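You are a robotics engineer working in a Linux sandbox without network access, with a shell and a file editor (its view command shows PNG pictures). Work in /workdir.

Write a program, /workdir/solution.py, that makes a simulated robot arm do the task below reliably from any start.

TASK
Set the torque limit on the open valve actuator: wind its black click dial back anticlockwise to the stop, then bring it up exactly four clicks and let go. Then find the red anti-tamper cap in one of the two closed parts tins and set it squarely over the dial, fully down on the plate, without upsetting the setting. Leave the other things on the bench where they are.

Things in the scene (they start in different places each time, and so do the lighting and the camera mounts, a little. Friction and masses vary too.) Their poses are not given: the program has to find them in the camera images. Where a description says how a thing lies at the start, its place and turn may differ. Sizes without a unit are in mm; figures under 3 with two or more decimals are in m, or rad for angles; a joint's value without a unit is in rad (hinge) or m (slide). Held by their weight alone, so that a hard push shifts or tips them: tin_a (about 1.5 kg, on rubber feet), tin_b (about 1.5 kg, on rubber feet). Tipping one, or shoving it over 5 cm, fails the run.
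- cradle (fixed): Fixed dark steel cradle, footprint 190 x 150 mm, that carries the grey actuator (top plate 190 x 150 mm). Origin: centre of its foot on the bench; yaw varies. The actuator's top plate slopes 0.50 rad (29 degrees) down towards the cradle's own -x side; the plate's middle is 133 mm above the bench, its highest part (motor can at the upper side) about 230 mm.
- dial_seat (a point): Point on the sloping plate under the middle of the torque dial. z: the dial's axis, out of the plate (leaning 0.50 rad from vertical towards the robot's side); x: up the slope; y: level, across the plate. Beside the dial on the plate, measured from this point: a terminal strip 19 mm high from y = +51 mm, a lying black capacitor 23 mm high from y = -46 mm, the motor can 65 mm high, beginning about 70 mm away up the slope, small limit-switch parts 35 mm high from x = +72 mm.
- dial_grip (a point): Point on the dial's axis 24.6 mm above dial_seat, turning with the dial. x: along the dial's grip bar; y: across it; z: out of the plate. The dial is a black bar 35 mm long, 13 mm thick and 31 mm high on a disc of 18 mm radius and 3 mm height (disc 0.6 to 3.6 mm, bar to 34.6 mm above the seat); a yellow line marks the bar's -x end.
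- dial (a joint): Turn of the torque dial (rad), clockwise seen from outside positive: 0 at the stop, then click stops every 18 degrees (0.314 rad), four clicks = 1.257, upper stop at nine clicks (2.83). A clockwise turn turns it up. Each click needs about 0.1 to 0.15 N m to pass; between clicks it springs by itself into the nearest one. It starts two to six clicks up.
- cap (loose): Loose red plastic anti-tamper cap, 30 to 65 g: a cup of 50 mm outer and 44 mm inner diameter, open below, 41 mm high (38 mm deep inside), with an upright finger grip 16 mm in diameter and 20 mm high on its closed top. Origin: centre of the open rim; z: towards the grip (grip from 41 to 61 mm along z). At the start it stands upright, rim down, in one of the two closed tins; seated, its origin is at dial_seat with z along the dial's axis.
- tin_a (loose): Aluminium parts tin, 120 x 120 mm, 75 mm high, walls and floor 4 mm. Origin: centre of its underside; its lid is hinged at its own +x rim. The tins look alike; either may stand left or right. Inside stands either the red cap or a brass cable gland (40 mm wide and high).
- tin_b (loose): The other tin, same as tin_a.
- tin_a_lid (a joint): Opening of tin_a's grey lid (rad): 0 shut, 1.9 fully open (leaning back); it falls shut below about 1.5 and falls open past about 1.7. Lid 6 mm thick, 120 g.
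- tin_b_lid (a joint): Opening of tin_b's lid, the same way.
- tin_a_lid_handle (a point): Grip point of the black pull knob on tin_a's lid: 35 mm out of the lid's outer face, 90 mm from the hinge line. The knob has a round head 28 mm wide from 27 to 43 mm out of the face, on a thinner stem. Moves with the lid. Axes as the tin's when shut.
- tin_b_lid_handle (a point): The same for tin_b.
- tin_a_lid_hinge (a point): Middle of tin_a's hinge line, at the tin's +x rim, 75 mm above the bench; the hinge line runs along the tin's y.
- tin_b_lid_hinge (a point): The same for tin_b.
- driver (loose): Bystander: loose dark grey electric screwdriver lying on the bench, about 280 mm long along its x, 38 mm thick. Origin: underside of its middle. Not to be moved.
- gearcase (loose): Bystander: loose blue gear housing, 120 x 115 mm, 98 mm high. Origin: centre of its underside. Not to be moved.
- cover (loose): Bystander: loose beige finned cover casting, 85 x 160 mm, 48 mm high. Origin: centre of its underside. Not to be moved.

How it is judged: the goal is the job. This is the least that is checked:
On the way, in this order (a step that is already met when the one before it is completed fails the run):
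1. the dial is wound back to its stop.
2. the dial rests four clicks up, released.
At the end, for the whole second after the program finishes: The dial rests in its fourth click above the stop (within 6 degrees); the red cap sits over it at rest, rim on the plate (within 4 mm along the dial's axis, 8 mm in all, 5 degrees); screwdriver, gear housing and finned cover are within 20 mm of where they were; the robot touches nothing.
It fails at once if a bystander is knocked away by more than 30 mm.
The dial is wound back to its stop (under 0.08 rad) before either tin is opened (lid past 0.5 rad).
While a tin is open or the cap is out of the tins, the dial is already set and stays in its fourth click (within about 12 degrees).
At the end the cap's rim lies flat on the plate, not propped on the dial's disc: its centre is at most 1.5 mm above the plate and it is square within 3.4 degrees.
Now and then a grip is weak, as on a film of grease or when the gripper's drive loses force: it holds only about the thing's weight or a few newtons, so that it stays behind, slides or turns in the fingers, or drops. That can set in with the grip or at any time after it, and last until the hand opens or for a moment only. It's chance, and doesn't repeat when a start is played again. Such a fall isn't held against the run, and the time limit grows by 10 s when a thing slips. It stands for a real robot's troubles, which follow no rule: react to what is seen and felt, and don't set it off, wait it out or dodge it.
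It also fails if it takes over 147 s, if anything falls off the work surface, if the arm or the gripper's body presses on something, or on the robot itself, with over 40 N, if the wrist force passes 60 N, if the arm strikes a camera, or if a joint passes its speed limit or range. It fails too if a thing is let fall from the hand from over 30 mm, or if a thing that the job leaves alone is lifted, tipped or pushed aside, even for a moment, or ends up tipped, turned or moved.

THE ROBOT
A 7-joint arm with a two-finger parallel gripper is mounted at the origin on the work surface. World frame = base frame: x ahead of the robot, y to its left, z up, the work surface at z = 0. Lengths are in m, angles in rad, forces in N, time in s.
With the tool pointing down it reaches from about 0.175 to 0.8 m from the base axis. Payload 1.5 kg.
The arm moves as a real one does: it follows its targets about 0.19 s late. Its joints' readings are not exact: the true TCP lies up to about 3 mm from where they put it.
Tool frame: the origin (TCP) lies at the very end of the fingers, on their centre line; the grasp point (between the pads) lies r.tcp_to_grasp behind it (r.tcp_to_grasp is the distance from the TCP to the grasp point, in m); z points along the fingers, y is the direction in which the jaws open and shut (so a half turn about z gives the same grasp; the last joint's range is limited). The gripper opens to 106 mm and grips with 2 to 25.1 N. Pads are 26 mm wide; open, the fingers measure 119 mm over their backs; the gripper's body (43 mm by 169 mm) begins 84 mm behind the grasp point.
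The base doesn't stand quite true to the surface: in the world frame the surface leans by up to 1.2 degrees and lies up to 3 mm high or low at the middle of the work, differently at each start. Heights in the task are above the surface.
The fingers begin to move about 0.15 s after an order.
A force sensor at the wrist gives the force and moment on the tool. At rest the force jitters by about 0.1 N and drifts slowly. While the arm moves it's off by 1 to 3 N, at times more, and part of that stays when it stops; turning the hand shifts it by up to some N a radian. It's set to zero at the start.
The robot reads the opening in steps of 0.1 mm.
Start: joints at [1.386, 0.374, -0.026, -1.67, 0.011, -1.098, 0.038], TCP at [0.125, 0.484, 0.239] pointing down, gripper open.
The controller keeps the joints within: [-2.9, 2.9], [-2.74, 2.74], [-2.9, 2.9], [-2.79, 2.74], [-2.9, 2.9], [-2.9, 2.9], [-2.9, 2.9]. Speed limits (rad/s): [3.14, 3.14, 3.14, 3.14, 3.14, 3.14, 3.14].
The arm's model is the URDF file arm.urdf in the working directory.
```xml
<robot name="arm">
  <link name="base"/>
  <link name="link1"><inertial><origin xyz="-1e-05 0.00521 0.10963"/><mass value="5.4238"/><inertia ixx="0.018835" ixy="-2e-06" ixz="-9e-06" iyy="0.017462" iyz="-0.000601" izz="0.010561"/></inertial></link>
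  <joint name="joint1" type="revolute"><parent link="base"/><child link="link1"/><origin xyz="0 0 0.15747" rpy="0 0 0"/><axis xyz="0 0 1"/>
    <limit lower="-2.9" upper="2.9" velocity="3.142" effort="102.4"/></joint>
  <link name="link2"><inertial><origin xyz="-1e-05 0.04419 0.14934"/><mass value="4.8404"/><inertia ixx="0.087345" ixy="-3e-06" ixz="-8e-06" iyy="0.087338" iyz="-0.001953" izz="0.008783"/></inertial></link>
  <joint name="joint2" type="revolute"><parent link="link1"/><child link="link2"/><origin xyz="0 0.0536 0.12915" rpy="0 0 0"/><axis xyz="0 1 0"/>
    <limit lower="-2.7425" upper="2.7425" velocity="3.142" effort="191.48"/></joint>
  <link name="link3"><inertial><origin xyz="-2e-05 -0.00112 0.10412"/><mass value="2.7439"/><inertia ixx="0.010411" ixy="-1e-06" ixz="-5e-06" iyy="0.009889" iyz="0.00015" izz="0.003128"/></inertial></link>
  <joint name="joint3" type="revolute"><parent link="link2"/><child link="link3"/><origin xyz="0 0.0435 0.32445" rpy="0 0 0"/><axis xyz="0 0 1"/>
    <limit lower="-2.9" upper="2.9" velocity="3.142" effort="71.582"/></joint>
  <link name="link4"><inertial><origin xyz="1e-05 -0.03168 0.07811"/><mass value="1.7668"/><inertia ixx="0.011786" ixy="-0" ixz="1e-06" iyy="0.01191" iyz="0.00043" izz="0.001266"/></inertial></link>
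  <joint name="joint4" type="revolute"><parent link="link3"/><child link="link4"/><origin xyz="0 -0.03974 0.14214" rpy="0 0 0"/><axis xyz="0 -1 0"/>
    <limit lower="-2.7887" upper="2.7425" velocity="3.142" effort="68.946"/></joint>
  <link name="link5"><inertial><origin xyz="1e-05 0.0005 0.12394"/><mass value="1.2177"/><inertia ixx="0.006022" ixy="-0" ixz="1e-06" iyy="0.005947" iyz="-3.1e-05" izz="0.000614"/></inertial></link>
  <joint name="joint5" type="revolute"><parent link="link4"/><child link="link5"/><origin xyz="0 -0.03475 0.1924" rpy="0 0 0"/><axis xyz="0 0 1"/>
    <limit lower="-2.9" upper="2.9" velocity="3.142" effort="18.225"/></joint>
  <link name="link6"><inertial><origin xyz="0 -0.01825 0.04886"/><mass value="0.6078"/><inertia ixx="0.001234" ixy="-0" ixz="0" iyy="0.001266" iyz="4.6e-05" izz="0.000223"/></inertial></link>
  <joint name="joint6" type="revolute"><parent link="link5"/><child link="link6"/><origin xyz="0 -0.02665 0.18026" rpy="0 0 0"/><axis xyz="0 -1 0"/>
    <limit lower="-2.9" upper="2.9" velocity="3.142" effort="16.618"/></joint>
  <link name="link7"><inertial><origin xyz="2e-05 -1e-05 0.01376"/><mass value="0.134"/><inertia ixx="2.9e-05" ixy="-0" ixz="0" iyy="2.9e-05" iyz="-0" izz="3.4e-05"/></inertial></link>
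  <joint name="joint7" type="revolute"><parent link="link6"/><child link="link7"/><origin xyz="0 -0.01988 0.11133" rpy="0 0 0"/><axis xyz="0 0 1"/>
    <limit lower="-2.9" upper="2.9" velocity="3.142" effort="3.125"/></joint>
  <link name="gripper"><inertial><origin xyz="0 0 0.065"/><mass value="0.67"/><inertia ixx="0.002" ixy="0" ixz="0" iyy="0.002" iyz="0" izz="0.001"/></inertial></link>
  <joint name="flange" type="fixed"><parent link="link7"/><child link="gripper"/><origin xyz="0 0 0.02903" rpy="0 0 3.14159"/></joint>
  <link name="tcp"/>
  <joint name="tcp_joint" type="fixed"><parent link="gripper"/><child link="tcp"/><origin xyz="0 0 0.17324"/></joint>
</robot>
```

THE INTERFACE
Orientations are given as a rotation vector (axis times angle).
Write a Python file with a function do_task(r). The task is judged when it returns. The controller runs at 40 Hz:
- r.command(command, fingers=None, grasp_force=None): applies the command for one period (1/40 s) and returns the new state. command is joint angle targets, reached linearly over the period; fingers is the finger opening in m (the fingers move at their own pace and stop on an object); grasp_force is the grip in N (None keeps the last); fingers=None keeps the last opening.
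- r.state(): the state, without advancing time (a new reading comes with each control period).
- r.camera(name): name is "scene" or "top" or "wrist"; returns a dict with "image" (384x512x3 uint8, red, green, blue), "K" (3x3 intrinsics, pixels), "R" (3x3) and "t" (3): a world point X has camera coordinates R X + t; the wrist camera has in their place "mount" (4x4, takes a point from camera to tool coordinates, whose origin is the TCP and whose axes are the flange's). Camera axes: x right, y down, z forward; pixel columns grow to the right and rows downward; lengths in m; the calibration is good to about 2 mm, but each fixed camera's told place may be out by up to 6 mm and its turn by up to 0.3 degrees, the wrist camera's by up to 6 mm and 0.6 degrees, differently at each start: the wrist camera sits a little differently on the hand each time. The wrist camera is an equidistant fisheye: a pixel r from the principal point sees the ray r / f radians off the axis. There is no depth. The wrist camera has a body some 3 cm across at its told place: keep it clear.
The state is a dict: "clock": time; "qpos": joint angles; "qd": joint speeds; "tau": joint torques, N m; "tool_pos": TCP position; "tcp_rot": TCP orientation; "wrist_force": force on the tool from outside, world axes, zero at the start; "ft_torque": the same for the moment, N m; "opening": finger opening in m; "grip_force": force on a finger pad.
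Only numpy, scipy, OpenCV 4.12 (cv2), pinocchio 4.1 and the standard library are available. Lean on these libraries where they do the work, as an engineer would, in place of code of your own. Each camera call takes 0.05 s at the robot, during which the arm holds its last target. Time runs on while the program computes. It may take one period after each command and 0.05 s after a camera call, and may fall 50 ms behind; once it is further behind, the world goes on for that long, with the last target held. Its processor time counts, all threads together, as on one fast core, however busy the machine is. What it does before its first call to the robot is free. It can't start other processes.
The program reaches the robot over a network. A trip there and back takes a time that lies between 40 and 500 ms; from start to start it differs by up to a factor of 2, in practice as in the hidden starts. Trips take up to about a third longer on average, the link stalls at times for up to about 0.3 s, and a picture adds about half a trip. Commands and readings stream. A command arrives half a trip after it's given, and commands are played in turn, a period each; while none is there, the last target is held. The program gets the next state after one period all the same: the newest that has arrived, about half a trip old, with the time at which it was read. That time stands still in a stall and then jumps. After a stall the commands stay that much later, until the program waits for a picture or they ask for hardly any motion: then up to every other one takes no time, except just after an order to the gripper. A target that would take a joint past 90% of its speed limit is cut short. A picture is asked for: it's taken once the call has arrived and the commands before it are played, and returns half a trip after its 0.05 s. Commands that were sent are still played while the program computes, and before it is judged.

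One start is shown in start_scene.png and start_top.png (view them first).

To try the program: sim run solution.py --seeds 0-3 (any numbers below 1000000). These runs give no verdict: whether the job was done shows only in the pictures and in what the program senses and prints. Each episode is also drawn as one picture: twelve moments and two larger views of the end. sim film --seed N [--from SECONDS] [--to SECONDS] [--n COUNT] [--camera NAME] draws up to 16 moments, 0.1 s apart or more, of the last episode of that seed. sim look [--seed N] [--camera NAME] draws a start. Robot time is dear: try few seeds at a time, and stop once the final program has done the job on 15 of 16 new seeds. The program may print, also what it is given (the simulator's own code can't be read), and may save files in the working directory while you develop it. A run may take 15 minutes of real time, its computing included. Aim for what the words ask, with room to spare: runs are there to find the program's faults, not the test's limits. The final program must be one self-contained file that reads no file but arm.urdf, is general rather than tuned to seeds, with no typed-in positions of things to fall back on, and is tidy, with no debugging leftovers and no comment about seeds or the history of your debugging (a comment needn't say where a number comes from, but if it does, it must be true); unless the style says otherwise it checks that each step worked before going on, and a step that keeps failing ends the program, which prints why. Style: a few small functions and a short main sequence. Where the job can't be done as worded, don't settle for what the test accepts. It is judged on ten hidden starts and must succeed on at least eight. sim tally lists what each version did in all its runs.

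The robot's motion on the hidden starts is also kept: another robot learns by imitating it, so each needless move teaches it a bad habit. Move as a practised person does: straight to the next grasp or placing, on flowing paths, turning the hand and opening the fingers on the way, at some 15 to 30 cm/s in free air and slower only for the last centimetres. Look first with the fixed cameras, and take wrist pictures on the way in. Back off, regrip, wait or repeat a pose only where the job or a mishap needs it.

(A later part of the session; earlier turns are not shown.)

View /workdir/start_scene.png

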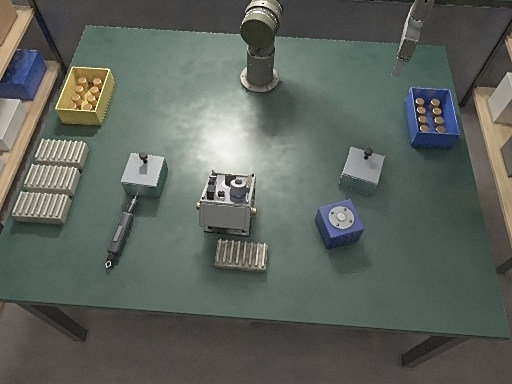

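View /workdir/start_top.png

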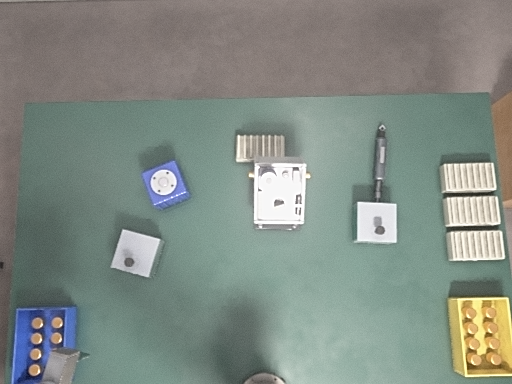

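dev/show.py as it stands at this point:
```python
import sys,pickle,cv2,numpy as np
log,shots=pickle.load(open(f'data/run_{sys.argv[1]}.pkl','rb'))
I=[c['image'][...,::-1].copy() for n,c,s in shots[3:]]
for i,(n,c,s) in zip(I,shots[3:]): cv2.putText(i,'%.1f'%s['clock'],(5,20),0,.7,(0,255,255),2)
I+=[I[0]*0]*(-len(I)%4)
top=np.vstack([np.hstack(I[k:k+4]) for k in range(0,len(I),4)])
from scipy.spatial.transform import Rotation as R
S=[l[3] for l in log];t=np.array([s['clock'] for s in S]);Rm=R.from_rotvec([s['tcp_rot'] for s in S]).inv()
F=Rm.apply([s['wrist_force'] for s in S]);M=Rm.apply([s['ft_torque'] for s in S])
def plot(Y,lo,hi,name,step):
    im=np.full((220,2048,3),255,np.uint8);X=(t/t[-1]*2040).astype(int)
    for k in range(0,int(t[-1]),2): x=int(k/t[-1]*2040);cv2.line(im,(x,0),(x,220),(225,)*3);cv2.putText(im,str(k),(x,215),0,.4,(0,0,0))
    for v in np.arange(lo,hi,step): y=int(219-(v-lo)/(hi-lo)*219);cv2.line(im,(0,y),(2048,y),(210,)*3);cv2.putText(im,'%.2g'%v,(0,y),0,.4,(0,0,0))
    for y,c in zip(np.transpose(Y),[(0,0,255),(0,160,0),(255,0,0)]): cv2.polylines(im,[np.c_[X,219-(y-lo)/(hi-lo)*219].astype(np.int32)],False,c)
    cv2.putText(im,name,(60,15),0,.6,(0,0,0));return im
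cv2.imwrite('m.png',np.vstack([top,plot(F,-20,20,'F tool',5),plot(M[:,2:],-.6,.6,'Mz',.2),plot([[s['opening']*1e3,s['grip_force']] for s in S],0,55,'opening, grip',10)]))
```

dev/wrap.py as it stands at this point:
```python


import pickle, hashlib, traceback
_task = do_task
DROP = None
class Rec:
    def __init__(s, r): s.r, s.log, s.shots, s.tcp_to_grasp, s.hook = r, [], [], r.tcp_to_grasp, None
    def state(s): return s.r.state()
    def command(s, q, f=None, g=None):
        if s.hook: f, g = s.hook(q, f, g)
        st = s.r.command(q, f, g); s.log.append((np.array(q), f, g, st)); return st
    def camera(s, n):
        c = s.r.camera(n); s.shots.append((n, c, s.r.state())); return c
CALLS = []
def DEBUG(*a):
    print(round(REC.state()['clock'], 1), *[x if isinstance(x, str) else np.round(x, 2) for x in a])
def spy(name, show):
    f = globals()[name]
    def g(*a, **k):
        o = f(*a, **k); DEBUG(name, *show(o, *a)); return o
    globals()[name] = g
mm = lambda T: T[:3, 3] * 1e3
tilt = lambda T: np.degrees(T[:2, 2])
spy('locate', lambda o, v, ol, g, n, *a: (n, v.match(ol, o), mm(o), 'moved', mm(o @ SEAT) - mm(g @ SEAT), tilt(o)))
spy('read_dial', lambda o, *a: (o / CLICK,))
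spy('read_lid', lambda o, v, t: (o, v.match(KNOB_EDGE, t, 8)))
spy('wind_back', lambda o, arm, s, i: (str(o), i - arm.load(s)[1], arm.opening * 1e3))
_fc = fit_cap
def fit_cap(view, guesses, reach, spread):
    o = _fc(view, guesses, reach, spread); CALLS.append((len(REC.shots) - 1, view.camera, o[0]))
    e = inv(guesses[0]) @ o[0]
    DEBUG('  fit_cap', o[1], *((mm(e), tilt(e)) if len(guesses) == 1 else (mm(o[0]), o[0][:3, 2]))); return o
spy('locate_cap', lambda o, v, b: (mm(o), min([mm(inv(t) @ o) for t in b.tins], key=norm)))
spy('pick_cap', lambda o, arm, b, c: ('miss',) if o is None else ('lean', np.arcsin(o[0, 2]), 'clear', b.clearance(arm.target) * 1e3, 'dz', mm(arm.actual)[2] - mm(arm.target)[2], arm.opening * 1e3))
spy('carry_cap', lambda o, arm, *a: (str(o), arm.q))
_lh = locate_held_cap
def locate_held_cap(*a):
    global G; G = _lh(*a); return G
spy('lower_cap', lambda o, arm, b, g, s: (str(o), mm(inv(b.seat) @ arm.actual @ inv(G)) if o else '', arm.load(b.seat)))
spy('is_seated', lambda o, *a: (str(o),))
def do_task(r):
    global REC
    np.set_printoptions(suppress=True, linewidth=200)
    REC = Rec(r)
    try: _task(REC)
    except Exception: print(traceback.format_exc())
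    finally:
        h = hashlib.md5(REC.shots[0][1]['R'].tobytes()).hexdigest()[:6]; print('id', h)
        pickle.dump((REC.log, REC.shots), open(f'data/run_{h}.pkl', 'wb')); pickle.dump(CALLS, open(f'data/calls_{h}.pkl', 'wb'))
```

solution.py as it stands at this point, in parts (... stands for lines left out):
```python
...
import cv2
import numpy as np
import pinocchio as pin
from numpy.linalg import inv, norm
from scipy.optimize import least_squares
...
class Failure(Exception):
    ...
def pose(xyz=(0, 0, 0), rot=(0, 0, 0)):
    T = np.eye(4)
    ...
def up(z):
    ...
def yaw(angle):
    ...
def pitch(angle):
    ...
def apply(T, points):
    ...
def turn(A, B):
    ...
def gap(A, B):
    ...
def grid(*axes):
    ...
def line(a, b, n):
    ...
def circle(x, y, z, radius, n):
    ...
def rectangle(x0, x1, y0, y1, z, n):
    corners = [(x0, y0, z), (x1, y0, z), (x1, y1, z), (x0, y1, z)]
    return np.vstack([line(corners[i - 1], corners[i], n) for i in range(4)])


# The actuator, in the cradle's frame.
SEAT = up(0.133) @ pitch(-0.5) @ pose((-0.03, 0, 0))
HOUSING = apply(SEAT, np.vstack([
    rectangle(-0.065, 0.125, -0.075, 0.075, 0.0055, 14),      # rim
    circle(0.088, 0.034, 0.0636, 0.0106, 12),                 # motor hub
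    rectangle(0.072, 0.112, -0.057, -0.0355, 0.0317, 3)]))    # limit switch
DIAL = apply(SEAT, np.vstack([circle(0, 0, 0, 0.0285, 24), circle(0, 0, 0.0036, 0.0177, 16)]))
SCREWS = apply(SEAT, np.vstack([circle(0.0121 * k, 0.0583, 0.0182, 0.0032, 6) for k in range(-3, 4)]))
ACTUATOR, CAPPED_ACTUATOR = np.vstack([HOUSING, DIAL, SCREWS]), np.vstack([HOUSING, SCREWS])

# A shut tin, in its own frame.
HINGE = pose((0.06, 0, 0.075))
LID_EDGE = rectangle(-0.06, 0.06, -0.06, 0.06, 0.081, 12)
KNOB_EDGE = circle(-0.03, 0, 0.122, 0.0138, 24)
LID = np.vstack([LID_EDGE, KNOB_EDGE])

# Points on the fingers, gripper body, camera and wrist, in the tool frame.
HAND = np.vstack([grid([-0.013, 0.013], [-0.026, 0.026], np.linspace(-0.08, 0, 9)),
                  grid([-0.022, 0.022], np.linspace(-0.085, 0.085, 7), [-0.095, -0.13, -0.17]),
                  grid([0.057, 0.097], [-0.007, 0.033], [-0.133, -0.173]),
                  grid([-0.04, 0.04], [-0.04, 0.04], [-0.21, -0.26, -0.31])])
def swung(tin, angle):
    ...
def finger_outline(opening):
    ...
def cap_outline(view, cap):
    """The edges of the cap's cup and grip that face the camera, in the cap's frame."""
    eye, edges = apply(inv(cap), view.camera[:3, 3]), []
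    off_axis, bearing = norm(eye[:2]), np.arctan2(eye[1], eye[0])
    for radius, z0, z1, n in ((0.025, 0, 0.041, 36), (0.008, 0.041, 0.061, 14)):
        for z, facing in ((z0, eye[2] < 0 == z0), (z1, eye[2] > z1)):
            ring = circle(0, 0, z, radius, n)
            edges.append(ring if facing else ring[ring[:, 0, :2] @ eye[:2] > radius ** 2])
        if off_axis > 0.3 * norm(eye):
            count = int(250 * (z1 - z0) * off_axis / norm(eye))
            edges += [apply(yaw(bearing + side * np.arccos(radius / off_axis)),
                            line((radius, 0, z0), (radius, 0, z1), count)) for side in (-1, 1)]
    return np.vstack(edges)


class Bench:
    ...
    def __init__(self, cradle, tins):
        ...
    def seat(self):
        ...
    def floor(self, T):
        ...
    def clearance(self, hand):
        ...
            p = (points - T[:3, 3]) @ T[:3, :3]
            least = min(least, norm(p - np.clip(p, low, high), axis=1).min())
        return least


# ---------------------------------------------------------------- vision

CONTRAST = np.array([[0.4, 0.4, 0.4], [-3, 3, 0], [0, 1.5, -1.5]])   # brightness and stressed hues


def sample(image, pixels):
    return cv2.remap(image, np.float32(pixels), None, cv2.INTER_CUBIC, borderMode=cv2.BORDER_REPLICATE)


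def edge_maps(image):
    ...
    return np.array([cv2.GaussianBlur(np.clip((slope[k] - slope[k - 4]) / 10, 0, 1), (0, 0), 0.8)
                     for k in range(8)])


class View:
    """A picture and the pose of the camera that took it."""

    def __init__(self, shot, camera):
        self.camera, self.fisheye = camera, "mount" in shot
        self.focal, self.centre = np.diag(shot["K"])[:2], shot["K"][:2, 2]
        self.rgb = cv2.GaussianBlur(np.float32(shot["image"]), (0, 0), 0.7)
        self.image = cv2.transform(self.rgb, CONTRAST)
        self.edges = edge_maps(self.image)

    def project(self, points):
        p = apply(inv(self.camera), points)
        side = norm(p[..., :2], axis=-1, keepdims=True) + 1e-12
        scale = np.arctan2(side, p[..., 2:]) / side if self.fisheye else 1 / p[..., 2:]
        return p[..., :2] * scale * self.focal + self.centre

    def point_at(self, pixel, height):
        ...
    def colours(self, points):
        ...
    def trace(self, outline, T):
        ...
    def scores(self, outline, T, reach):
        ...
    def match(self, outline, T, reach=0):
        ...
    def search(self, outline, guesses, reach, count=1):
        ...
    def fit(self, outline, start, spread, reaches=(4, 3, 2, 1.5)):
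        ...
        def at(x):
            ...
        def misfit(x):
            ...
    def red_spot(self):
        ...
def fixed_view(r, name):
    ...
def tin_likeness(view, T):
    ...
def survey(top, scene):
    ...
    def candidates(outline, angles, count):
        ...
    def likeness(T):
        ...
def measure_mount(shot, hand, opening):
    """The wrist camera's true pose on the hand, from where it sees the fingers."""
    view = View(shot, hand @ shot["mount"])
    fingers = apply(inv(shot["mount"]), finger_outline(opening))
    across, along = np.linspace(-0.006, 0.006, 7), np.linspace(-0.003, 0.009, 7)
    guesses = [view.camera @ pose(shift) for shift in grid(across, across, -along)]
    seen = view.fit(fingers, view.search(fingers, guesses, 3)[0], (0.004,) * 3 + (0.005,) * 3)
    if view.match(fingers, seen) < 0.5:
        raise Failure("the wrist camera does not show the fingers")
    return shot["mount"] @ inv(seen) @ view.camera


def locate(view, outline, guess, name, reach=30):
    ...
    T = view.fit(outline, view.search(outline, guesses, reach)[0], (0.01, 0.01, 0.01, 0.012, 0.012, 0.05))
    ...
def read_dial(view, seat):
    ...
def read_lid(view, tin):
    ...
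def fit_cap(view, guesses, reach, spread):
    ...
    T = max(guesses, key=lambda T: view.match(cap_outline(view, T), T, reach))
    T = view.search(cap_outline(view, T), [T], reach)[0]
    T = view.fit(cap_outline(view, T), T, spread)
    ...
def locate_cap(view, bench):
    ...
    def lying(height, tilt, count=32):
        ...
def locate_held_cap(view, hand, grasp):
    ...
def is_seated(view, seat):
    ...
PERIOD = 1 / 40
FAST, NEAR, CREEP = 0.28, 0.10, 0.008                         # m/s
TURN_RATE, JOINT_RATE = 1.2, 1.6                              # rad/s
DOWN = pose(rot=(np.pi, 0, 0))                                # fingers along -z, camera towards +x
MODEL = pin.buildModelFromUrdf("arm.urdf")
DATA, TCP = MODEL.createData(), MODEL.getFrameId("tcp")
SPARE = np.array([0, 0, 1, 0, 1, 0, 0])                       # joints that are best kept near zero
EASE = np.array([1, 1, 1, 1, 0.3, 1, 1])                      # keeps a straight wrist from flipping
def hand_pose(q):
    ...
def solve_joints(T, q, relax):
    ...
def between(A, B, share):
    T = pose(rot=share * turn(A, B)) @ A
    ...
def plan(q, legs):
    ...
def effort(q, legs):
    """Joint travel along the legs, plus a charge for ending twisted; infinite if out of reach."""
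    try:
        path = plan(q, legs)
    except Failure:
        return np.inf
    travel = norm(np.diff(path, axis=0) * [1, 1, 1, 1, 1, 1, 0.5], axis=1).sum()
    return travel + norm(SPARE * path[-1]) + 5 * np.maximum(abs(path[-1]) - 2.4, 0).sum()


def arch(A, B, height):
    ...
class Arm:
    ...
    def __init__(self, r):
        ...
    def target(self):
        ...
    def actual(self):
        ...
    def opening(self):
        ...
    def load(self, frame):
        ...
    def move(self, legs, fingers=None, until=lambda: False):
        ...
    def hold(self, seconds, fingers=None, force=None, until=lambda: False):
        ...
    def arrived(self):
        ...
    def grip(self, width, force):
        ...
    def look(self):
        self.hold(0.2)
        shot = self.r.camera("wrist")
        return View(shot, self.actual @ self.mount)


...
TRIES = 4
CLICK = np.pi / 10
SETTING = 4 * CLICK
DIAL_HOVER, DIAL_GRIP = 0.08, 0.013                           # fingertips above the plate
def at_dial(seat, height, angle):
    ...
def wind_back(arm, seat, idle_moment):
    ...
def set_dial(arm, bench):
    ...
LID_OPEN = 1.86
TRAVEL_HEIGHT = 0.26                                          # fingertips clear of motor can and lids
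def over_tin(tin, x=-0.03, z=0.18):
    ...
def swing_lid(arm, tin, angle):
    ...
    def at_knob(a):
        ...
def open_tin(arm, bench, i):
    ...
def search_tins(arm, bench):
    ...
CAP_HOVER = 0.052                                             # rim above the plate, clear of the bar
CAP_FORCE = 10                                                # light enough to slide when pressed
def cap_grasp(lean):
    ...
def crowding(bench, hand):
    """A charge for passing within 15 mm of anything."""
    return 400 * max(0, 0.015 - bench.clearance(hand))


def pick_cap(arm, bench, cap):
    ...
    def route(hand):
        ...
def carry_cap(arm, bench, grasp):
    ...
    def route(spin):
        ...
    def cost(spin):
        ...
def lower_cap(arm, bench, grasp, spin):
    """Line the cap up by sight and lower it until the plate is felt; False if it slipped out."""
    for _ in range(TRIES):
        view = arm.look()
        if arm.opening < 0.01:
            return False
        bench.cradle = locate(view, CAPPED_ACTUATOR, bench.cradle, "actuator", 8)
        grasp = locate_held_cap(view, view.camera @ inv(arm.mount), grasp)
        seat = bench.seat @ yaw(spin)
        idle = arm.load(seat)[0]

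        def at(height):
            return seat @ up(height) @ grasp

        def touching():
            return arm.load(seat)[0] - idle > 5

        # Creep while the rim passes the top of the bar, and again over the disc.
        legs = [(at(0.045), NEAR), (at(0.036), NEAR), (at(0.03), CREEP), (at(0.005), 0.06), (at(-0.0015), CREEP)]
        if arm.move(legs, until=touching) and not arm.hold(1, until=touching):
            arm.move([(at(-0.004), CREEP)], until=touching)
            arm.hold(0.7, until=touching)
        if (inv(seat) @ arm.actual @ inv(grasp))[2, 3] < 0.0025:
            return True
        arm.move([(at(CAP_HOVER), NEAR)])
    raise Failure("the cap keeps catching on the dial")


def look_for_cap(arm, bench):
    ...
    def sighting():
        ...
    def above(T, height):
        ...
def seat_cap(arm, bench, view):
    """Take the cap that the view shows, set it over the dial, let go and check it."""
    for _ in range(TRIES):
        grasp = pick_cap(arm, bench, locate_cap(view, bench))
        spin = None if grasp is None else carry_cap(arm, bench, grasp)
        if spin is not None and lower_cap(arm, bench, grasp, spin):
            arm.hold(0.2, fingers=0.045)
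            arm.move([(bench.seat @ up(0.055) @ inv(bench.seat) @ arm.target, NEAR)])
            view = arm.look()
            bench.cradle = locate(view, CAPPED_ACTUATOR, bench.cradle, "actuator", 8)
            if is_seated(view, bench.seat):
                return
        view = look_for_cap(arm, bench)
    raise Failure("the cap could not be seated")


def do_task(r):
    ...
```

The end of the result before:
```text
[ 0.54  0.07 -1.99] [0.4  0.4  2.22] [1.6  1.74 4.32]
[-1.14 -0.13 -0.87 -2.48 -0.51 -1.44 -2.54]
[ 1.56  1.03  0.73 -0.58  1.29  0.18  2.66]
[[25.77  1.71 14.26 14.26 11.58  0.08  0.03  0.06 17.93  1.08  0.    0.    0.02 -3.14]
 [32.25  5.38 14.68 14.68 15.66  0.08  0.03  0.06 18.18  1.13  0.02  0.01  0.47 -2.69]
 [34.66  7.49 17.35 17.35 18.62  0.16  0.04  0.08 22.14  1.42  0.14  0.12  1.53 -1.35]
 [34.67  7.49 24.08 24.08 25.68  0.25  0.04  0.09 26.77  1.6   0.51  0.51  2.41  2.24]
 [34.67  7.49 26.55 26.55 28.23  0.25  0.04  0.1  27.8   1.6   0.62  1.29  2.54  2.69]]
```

```bash
cd /workdir; sed -i 's/grid(across, across, -along)/grid(across, across, along)/; s/grid(\[0.057, 0.097\], \[-0.007, 0.033\], \[-0.133, -0.173\])/grid([0.06, 0.094], [-0.004, 0.03], [-0.138, -0.172])/; s/0.015 - bench.clearance/0.012 - bench.clearance/; s/within 15 mm/within 12 mm/; s/np.diff(path, axis=0) \* \[1, 1, 1, 1, 1, 1, 0.5\]/np.diff(path, axis=0)/' solution.py; python3 dev/t13.py; cat solution.py dev/wrap.py > try.py; sim run try.py --seeds 2-4
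```

```text
[ 0.74  0.14 -3.59] [0.15 0.06 0.09] [0.4  0.16 0.3 ]
[-1.14 -0.14 -0.87 -2.51 -0.72 -1.44 -2.28]
[ 1.56  1.03  0.73 -0.58  1.28  0.3   2.66]
[[25.77  1.71 11.47 11.47 11.64  0.    0.03  0.07 17.9   1.04  0.    0.01  0.01 -3.14]
 [32.25  5.38 11.95 11.95 15.69  0.    0.04  0.07 18.1   1.16  0.04  0.03  0.07 -2.24]
 [34.66  7.49 17.03 17.03 18.65  0.08  0.04  0.08 21.99  1.39  0.22  0.23  0.84 -0.45]
 [34.67  7.49 22.34 22.34 25.72  0.16  0.04  0.09 26.74  1.6   0.51  0.61  2.03  1.8 ]
 [34.67  7.49 23.14 23.14 28.21  0.16  0.04  0.1  27.48  1.6   0.68  1.28  2.59  2.69]]
seed 2: ran (32.82 s, 0.78 s of it while the program computed)
  peaks (forces smoothed over 0.04 s; joint_speed as a share of its limit): {'wrist_N': 20.04, 'joint_speed': 0.47}
  printed:
    5.4 locate actuator 0.76 [596.44   4.11   3.73] moved [-5.78 -0.09  3.48] [-0.41 -1.  ]
    5.4 read_dial 5.95
    9.7 wind_back True 0.59 13.34
    13.1 locate actuator 0.75 [593.91   4.54   3.44] moved [-2.5   0.37 -0.28] [-0.39 -1.02]
    13.1 read_dial 3.92
    15.9 locate tin 0.87 [ 506.3  -251.33   -3.9 ] moved [-4.53 -3.01 -3.87] [ 0.38 -0.42]
    21.6 read_lid 1.88 0.42
    21.6   fit_cap 0.88 [ 0.68  0.26 -2.16] [0. 0.]
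    21.6 locate_cap [ 497.98 -261.66   -2.05] [-12.76  -3.62   1.86]
    23.3 pick_cap lean 0.0 clear 13.43 dz 0.63 15.62
    25.7 carry_cap 0.8975979010256552 [-0.1   0.2   0.12 -2.14  0.1  -0.3  -1.06]
    26.6 locate actuator 0.81 [595.44   6.55   0.07] moved [ 1.17  1.61 -3.47] [-0.58 -1.12]
    26.6   fit_cap 0.83 [0.42 0.4  1.43] [-1.06 -0.06]
    29.3 lower_cap True [ 0.02 -0.16  1.03] [ 4.8  -0.01]
    31.3 locate actuator 0.85 [594.57   4.25   3.72] moved [-0.8  -1.98  3.68] [-0.54 -1.02]
    31.3   fit_cap 0.88 [-4.79 -1.1  -2.96] [0.32 0.01]
    31.3 is_seated True
    Done: the dial is at four clicks and the cap is seated.
    id 1c722a
seed 3: ran (46.13 s, 0.76 s of it while the program computed)
  peaks (forces smoothed over 0.04 s; joint_speed as a share of its limit): {'wrist_N': 22.7, 'joint_speed': 0.37}
  printed:
    6.2 locate actuator 0.73 [568.6   60.05   0.66] moved [1.39 4.61 0.16] [-0.99 -0.6 ]
    6.2 read_dial 5.95
    11.2 wind_back True 0.63 13.59
    14.7 locate actuator 0.73 [563.63  60.85   2.35] moved [-4.71  0.92  1.75] [-0.87 -0.47]
    14.7 read_dial 3.98
    17.6 locate tin 0.87 [471.72 392.21  -2.23] moved [-1.73  9.06 -2.85] [-1.28 -0.59]
    23.8 read_lid 1.9 0.29
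    27.7 locate tin 0.91 [ 413.49 -263.97   -8.33] moved [ 0.76  1.19 -8.86] [-1.12 -0.48]
    33.9 read_lid 1.88 0.32
    33.9   fit_cap 0.92 [ 0.26 -0.66 -0.68] [0. 0.]
    33.9 locate_cap [ 411.77 -256.45   -5.01] [-2.1   7.44  3.29]
    35.9 pick_cap lean 0.08 clear 11.92 dz 0.55 15.62
    38.5 carry_cap 0.8975979010256552 [ 0.02  0.13  0.13 -2.27  0.06 -0.17 -0.88]
    39.5 locate actuator 0.83 [569.62  62.13  -1.4 ] moved [ 4.59  1.1  -4.09] [-1.55 -0.5 ]
    39.5   fit_cap 0.79 [1.79 0.3  1.78] [-1.89  0.09]
    42.3 lower_cap True [-0.07 -0.07  1.06] [5.21 0.02]
    44.5 locate actuator 0.83 [566.97  60.62   1.66] moved [-2.51 -1.45  3.1 ] [-1.48 -0.55]
    44.5   fit_cap 0.88 [-4.44 -0.13 -2.8 ] [0.83 0.15]
    44.5 is_seated True
    Done: the dial is at four clicks and the cap is seated.
    id baad95
seed 4: ran (38.03 s, 0.69 s of it while the program computed)
  peaks (forces smoothed over 0.04 s; joint_speed as a share of its limit): {'wrist_N': 22.89, 'joint_speed': 0.48}
  printed:
    5.4 locate actuator 0.64 [459.26 -58.51   8.6 ] moved [ 6.36 -2.53  8.77] [ 0.53 -0.36]
    5.4 read_dial 5.03
    9.5 wind_back True 0.61 13.34
    12.8 locate actuator 0.7 [455.33 -56.75   9.34] moved [-3.08  2.33  0.95] [0.89 0.07]
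    12.8 read_dial 3.98
    15.2 locate tin 0.9 [ 438.95 -273.      6.45] moved [6.8  0.19 6.74] [0.63 0.22]
    21.0 read_lid 1.9 0.36
    21.0   fit_cap 0.89 [ 1.13 -0.24 -1.42] [0. 0.]
    21.0 locate_cap [ 427.44 -264.12    9.03] [-10.27  10.32   2.49]
    22.8 pick_cap lean 0.0 clear 15.58 dz 0.54 15.62
    25.0 carry_cap 5.8343863566667595 [-0.42  0.03  0.01 -2.25  0.61 -0.58 -0.75]
    25.8 locate actuator 0.76 [456.39 -57.02   5.08] moved [ 0.78  0.05 -4.29] [0.78 0.17]
    25.8   fit_cap 0.72 [-3.04  0.4   2.42] [ 3.68 -0.18]
    29.9 locate actuator 0.8 [455.36 -57.69   9.05] moved [-0.74 -0.41  4.04] [0.91 0.32]
    29.9   fit_cap 0.75 [-0.44 -0.26  0.93] [0.49 0.13]
    34.5 lower_cap True [ 0.12 -0.15 -2.29] [ 4.91 -0.03]
    36.5 locate actuator 0.77 [455.51 -58.1    9.1 ] moved [ 0.03 -0.32  0.03] [0.86 0.35]
    36.5   fit_cap 0.95 [-4.39  0.97 -4.25] [-1.18  0.78]
    36.5 is_seated True
    Done: the dial is at four clicks and the cap is seated.
    id f9c0ac
seed 2 drawn, picture: /workdir/pics/film_20_2.png
seed 3 drawn, picture: /workdir/pics/film_20_3.png
seed 4 drawn, picture: /workdir/pics/film_20_4.png
3 run
```

```bash
cd /workdir; cat solution.py > try.py; cat >> try.py <<'E'

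import pickle
def do_task(r):
    np.set_printoptions(precision=1,suppress=True,linewidth=200)
    b = survey(fixed_view(r, "top"), fixed_view(r, "scene")); arm = Arm(r)
    H=at_dial(b.seat,.08,.3);arm.move([(H,FAST)],fingers=.045);S=None;out=[]
    for d,v in [(None,0),((0,0,.04),FAST),((0,0,-.025),NEAR),((.03,0,0),FAST),((-.03,0,0),FAST),((0,.03,0),FAST),((0,-.03,0),FAST),((0,0,.012),NEAR),((0,.03,.0),FAST)]:
        if d: arm.move([(b.seat@pose(d)@inv(b.seat)@H,v),(H,v)])
        row=[]
        for k in range(2):
            view=arm.look();c=locate(view,ACTUATOR,b.cradle,'a')@SEAT
            if S is None:S=c
            row.append((inv(S)@c)[:3,3]*1e3);row.append((r.state()['qpos']-arm.q)*1e3)
            out.append((d,k,np.array(r.state()['qpos']),inv(c)@arm.actual))
        print(d,*row)
    pickle.dump(out,open('data/bl.pkl','wb'))
E
sim run try.py --seeds 4; python3 dev/show.py f9c0ac
```

View /workdir/m.png

```text
seed 4: ran (25.75 s, 0.51 s of it while the program computed)
  peaks (forces smoothed over 0.04 s; joint_speed as a share of its limit): {'wrist_N': 1.27, 'joint_speed': 0.5}
  printed:
    None [-0.  0. -0.] [ 4.2 -4.4 -3.4 -2.4 -2.6  0.3  2.2] [-1.4  1.8  1. ] [ 0. -0. -0. -0. -0. -0.  0.]
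    (0, 0, 0.04) [-1.1  1.8 -0.1] [ 0.3 -0.5 -0.6  0.5 -0.7 -0.7  0.6] [-1.4  2.   1. ] [ 0. -0. -0.  0. -0. -0. -0.]
    (0, 0, -0.025) [-1.   1.6  1.3] [ 0.1  0.3 -0.  -0.6  0.1  0.1 -0.1] [-1.4  1.9  1. ] [-0. -0. -0. -0.  0.  0.  0.]
    (0.03, 0, 0) [-2.1  2.   0.9] [ 0.4  0.   0.1  0.7 -0.7 -0.2  0.9] [-1.4  1.9  1. ] [ 0.  -0.   0.2  0.  -0.  -0.   0. ]
    (-0.03, 0, 0) [-0.5  2.   1. ] [-0.4  0.1 -0.3 -0.5  0.4  0.4 -0.5] [-1.4  2.   0.9] [ 0. -0. -0. -0.  0.  0. -0.]
    (0, 0.03, 0) [-1.4  1.1  1. ] [ 0.4 -0.3  0.3 -0.5 -0.3  0.3  0.4] [-1.4  1.9  1. ] [-0. -0.  0. -0. -0.  0.  0.]
    (0, -0.03, 0) [-1.6  2.8  0.8] [-0.3  0.3 -0.2  0.4  0.1 -0.2 -0.2] [-1.4  2.   1. ] [ 0.  0. -0.  0.  0. -0. -0.]
    (0, 0, 0.012) [-1.3  1.8  0.6] [-0.  -0.2 -0.2  0.2 -0.2 -0.1  0.1] [-1.4  1.9  0.9] [-0.  -0.  -0.2  0.2 -0.  -0.   0. ]
    (0, 0.03, 0.0) [-1.3  1.2  1.1] [ 0.3 -0.3  0.2 -0.4 -0.2  0.2  0.2] [-1.4  1.9  1. ] [-0. -0.  0. -0. -0.  0. -0.]
seed 4 drawn, picture: /workdir/pics/film_21_4.png
1 run
```

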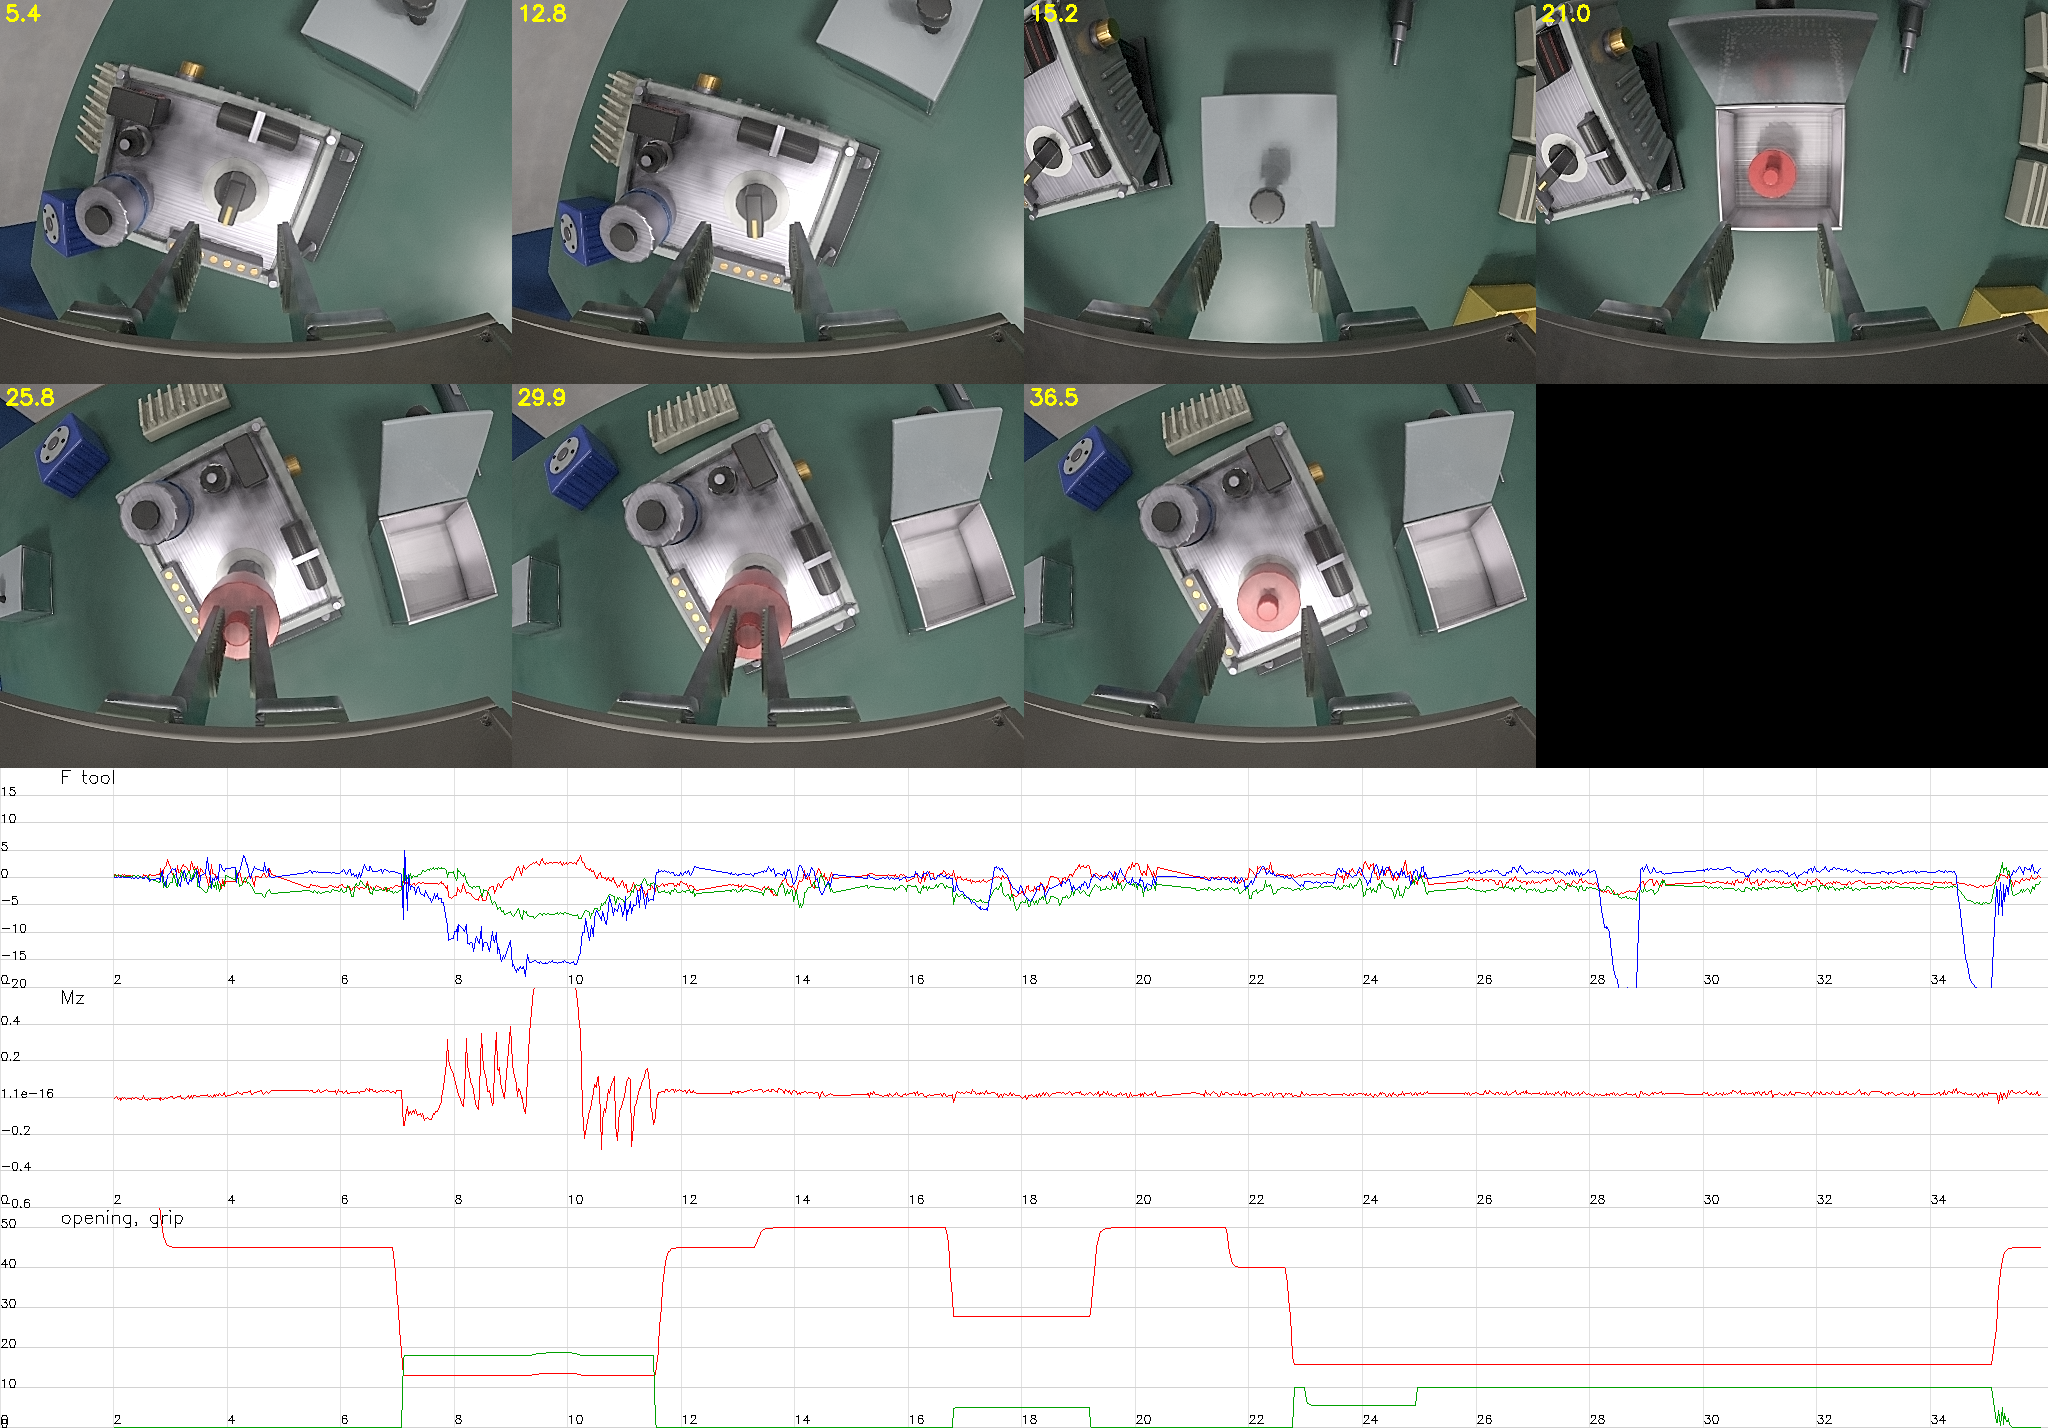

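```bash
cd /workdir; cat > dev/ov.py <<'E'
import sys;sys.path.insert(0,'.')
from solution import *
import pickle
O=[]
for h in sys.argv[1:]:
    log,shots=pickle.load(open(f'data/run_{h}.pkl','rb'))
    for j,cam,T in pickle.load(open(f'data/calls_{h}.pkl','rb')):
        c=shots[j][1];v=View(c,cam);o=cv2.resize(c['image'][...,::-1],None,fx=4,fy=4,interpolation=cv2.INTER_CUBIC);P=v.trace(cap_outline(v,T),T)[0]
        for p in P: cv2.circle(o,tuple(np.rint(p*4+1.5).astype(int).tolist()),2,(255,0,0),-1)
        o=cv2.getRectSubPix(o,(500,500),tuple((P.mean(0)*4).tolist()));cv2.putText(o,'%.1f %.2f'%(shots[j][2]['clock'],v.match(cap_outline(v,T),T)),(5,25),0,.8,(0,255,255),2);O.append(o)
O+=[O[0]*0]*(-len(O)%4);cv2.imwrite('m.png',np.vstack([np.hstack(O[k:k+4]) for k in range(0,len(O),4)]))
E
python3 dev/ov.py f9c0ac 1c722a baad95
```

View /workdir/m.png

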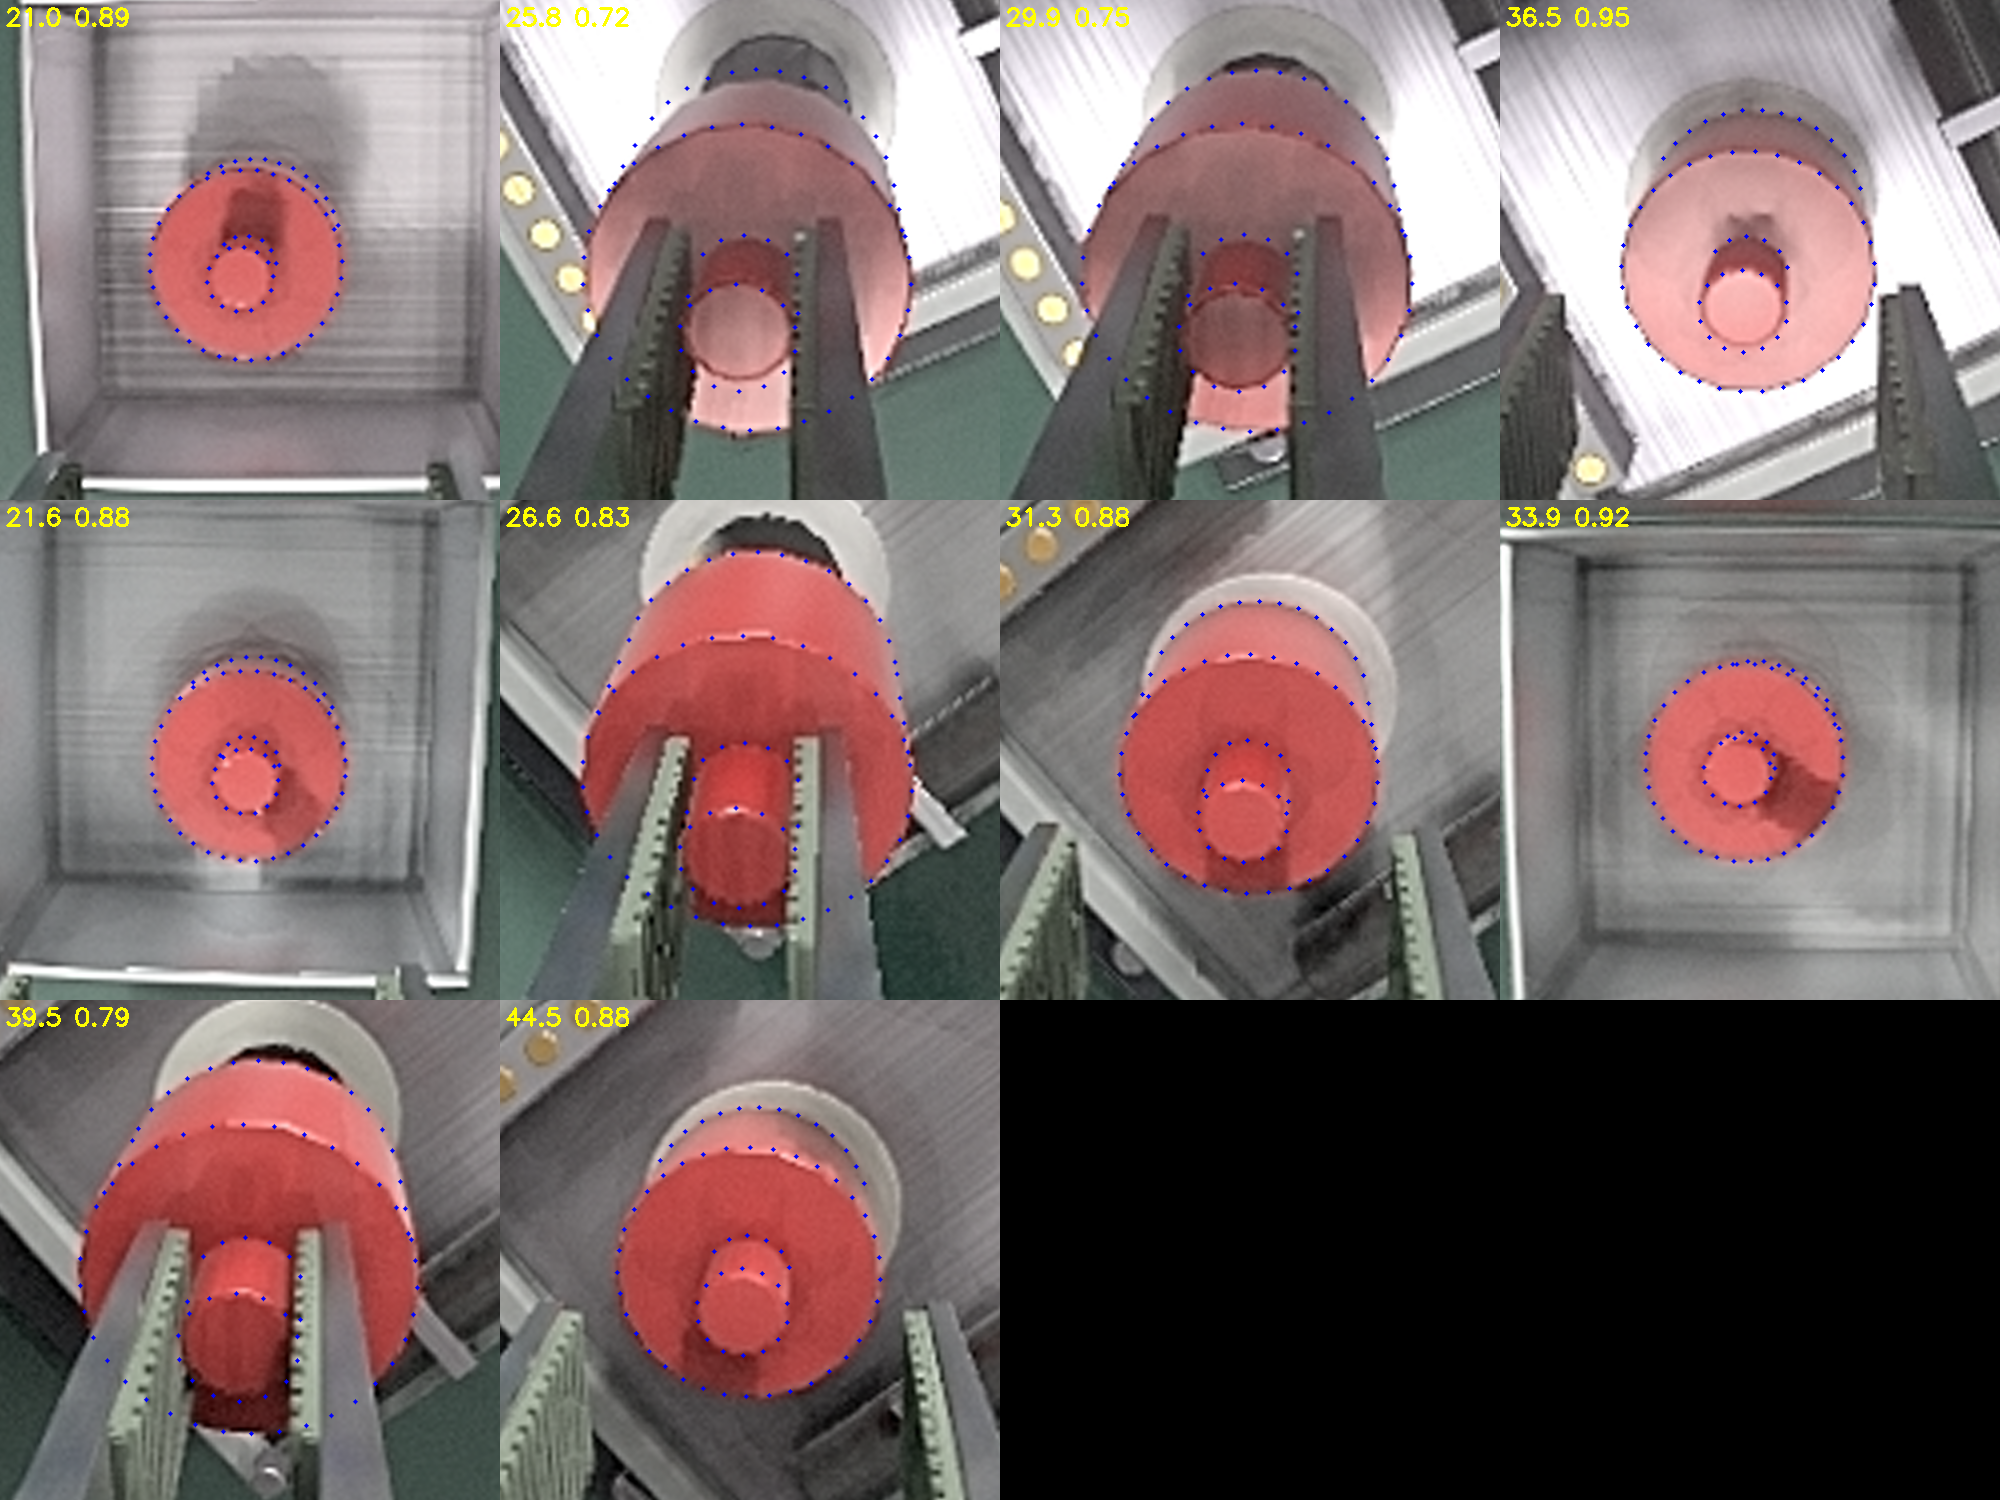

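```bash
cd /workdir; python3 - <<'E'
s=open('solution.py').read()
s=s.replace('''CONTRAST = np.array([[0.4, 0.4, 0.4], [-3, 3, 0], [0, 1.5, -1.5]])   # brightness and stressed hues
''','''# Mixes of red, green and blue in which edges are sought: for grey things, and for the red cap.
GREYS = np.array([[0.4, 0.4, 0.4], [-3, 3, 0], [0, 1.5, -1.5]])
REDS = np.array([[0.1, 0.1, 0.1], [3, -1.5, -1.5], [0, 0, 0]])
''')
s=s.replace('''    def __init__(self, shot, camera):
        self.camera, self.fisheye = camera, "mount" in shot''','''    def __init__(self, shot, camera, mix=GREYS):
        self.shot, self.camera, self.fisheye = shot, camera, "mount" in shot''').replace("self.rgb, CONTRAST","self.rgb, mix")
s=s.replace('''    def project(self, points):''','''    def in_reds(self):
        return View(self.shot, self.camera, REDS)

    def project(self, points):''')
s=s.replace("((0.025, 0, 0.041, 36), (0.008, 0.041, 0.061, 14))","((0.0247, 0, 0.041, 36), (0.0077, 0.041, 0.061, 14))")
s=s.replace('''        self.hold(0.2)
        shot''','''        self.hold(0.38)                                       # the arm trails its targets
        shot''')
s=s.replace("locate_cap(view, bench))","locate_cap(view.in_reds(), bench))").replace("grasp = locate_held_cap(view,","grasp = locate_held_cap(view.in_reds(),").replace("if is_seated(view,","if is_seated(view.in_reds(),")
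open('solution.py','w').write(s)
E
cat > dev/t14.py <<'E'
import sys;sys.path.insert(0,'.')
import solution
from solution import *
import pickle
np.set_printoptions(precision=2,suppress=True,linewidth=200)
for h,lean in(('f9c0ac',0),('1c722a',0),('baad95',.08)):
    log,shots=pickle.load(open(f'data/run_{h}.pkl','rb'));M=measure_mount(shots[2][1],DOWN,.1059);C=pickle.load(open(f'data/calls_{h}.pkl','rb'))
    b=survey(*[View(c,inv(np.vstack([np.c_[c["R"], c["t"]], [0, 0, 0, 1]]))) for n,c,s in shots[:2]])
    for j,cam,T in C[1:]:
      for l in(.4,.2,.1,.03):
        v=View(shots[j][1],cam,np.array([[l]*3,[3,-1.5,-1.5],[0,0,0]]))
        if j==C[-1][0]: G=locate(View(shots[j][1],cam),CAPPED_ACTUATOR,b.cradle,'')@SEAT;o,m=fit_cap(v,[G],6,(0.004, 0.004, 0.002, 0.03, 0.03, 0))
        else: G=cam@inv(M)@inv(cap_grasp(lean));o,m=fit_cap(v,[G],2,(0.002, 0.0005, 0.002, 0.003, 0.02, 0))
        e=inv(G)@o;print(h,j,l,round(m,2),e[:3,3]*1e3,np.degrees(e[:2,2]))
      print()
E
python3 dev/t14.py
```

```text
f9c0ac 7 0.4 0.73 [-2.94  0.3   3.6 ] [ 4.53 -0.15]
f9c0ac 7 0.2 0.77 [-4.23  0.08  4.  ] [ 6.48 -0.03]
f9c0ac 7 0.1 0.76 [-4.19  0.05  4.43] [ 6.57 -0.04]
f9c0ac 7 0.03 0.76 [-4.01  0.05  4.89] [ 6.5  -0.06]

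f9c0ac 8 0.4 0.76 [-2.2  -0.06  5.08] [3.31 0.12]
f9c0ac 8 0.2 0.75 [-2.33  0.01  4.99] [3.71 0.04]
f9c0ac 8 0.1 0.74 [-2.36 -0.03  5.3 ] [4.02 0.02]
f9c0ac 8 0.03 0.73 [-2.24 -0.07  5.4 ] [3.72 0.1 ]

f9c0ac 9 0.4 0.96 [-3.8   0.65 -1.81] [-0.99  0.55]
f9c0ac 9 0.2 0.93 [-3.83  0.62 -1.52] [-0.81  0.45]
f9c0ac 9 0.1 0.88 [-3.87  0.81  0.72] [ 0.98 -0.91]
f9c0ac 9 0.03 0.87 [-4.23  0.76  0.61] [ 1.46 -0.83]

1c722a 7 0.4 0.81 [1.16 0.27 3.26] [-0.61 -0.04]
1c722a 7 0.2 0.79 [1.2  0.34 3.53] [-0.34 -0.14]
1c722a 7 0.1 0.78 [1.27 0.37 3.7 ] [-0.14 -0.11]
1c722a 7 0.03 0.78 [1.1  0.33 3.68] [ 0.03 -0.09]

1c722a 8 0.4 0.9 [-4.34 -0.55 -0.78] [0.6  0.21]
1c722a 8 0.2 0.88 [-4.35 -0.63 -0.69] [0.55 0.49]
1c722a 8 0.1 0.87 [-4.26 -0.56  0.01] [0.86 0.87]
1c722a 8 0.03 0.87 [-4.27 -0.67 -0.07] [0.89 0.97]

baad95 9 0.4 0.81 [2.4  0.2  3.55] [-1.58  0.09]
baad95 9 0.2 0.77 [2.34 0.1  4.26] [-0.37  0.11]
baad95 9 0.1 0.76 [2.26 0.16 3.94] [-0.3   0.07]
baad95 9 0.03 0.76 [2.24 0.17 3.68] [-0.3   0.09]

baad95 10 0.4 0.88 [-3.94  0.22 -0.53] [0.75 0.42]
baad95 10 0.2 0.86 [-4.04  0.11 -0.29] [1.07 0.89]
baad95 10 0.1 0.84 [-3.95  0.09 -0.16] [1.03 1.06]
baad95 10 0.03 0.84 [-3.99  0.1  -0.05] [1.1  1.09]
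```

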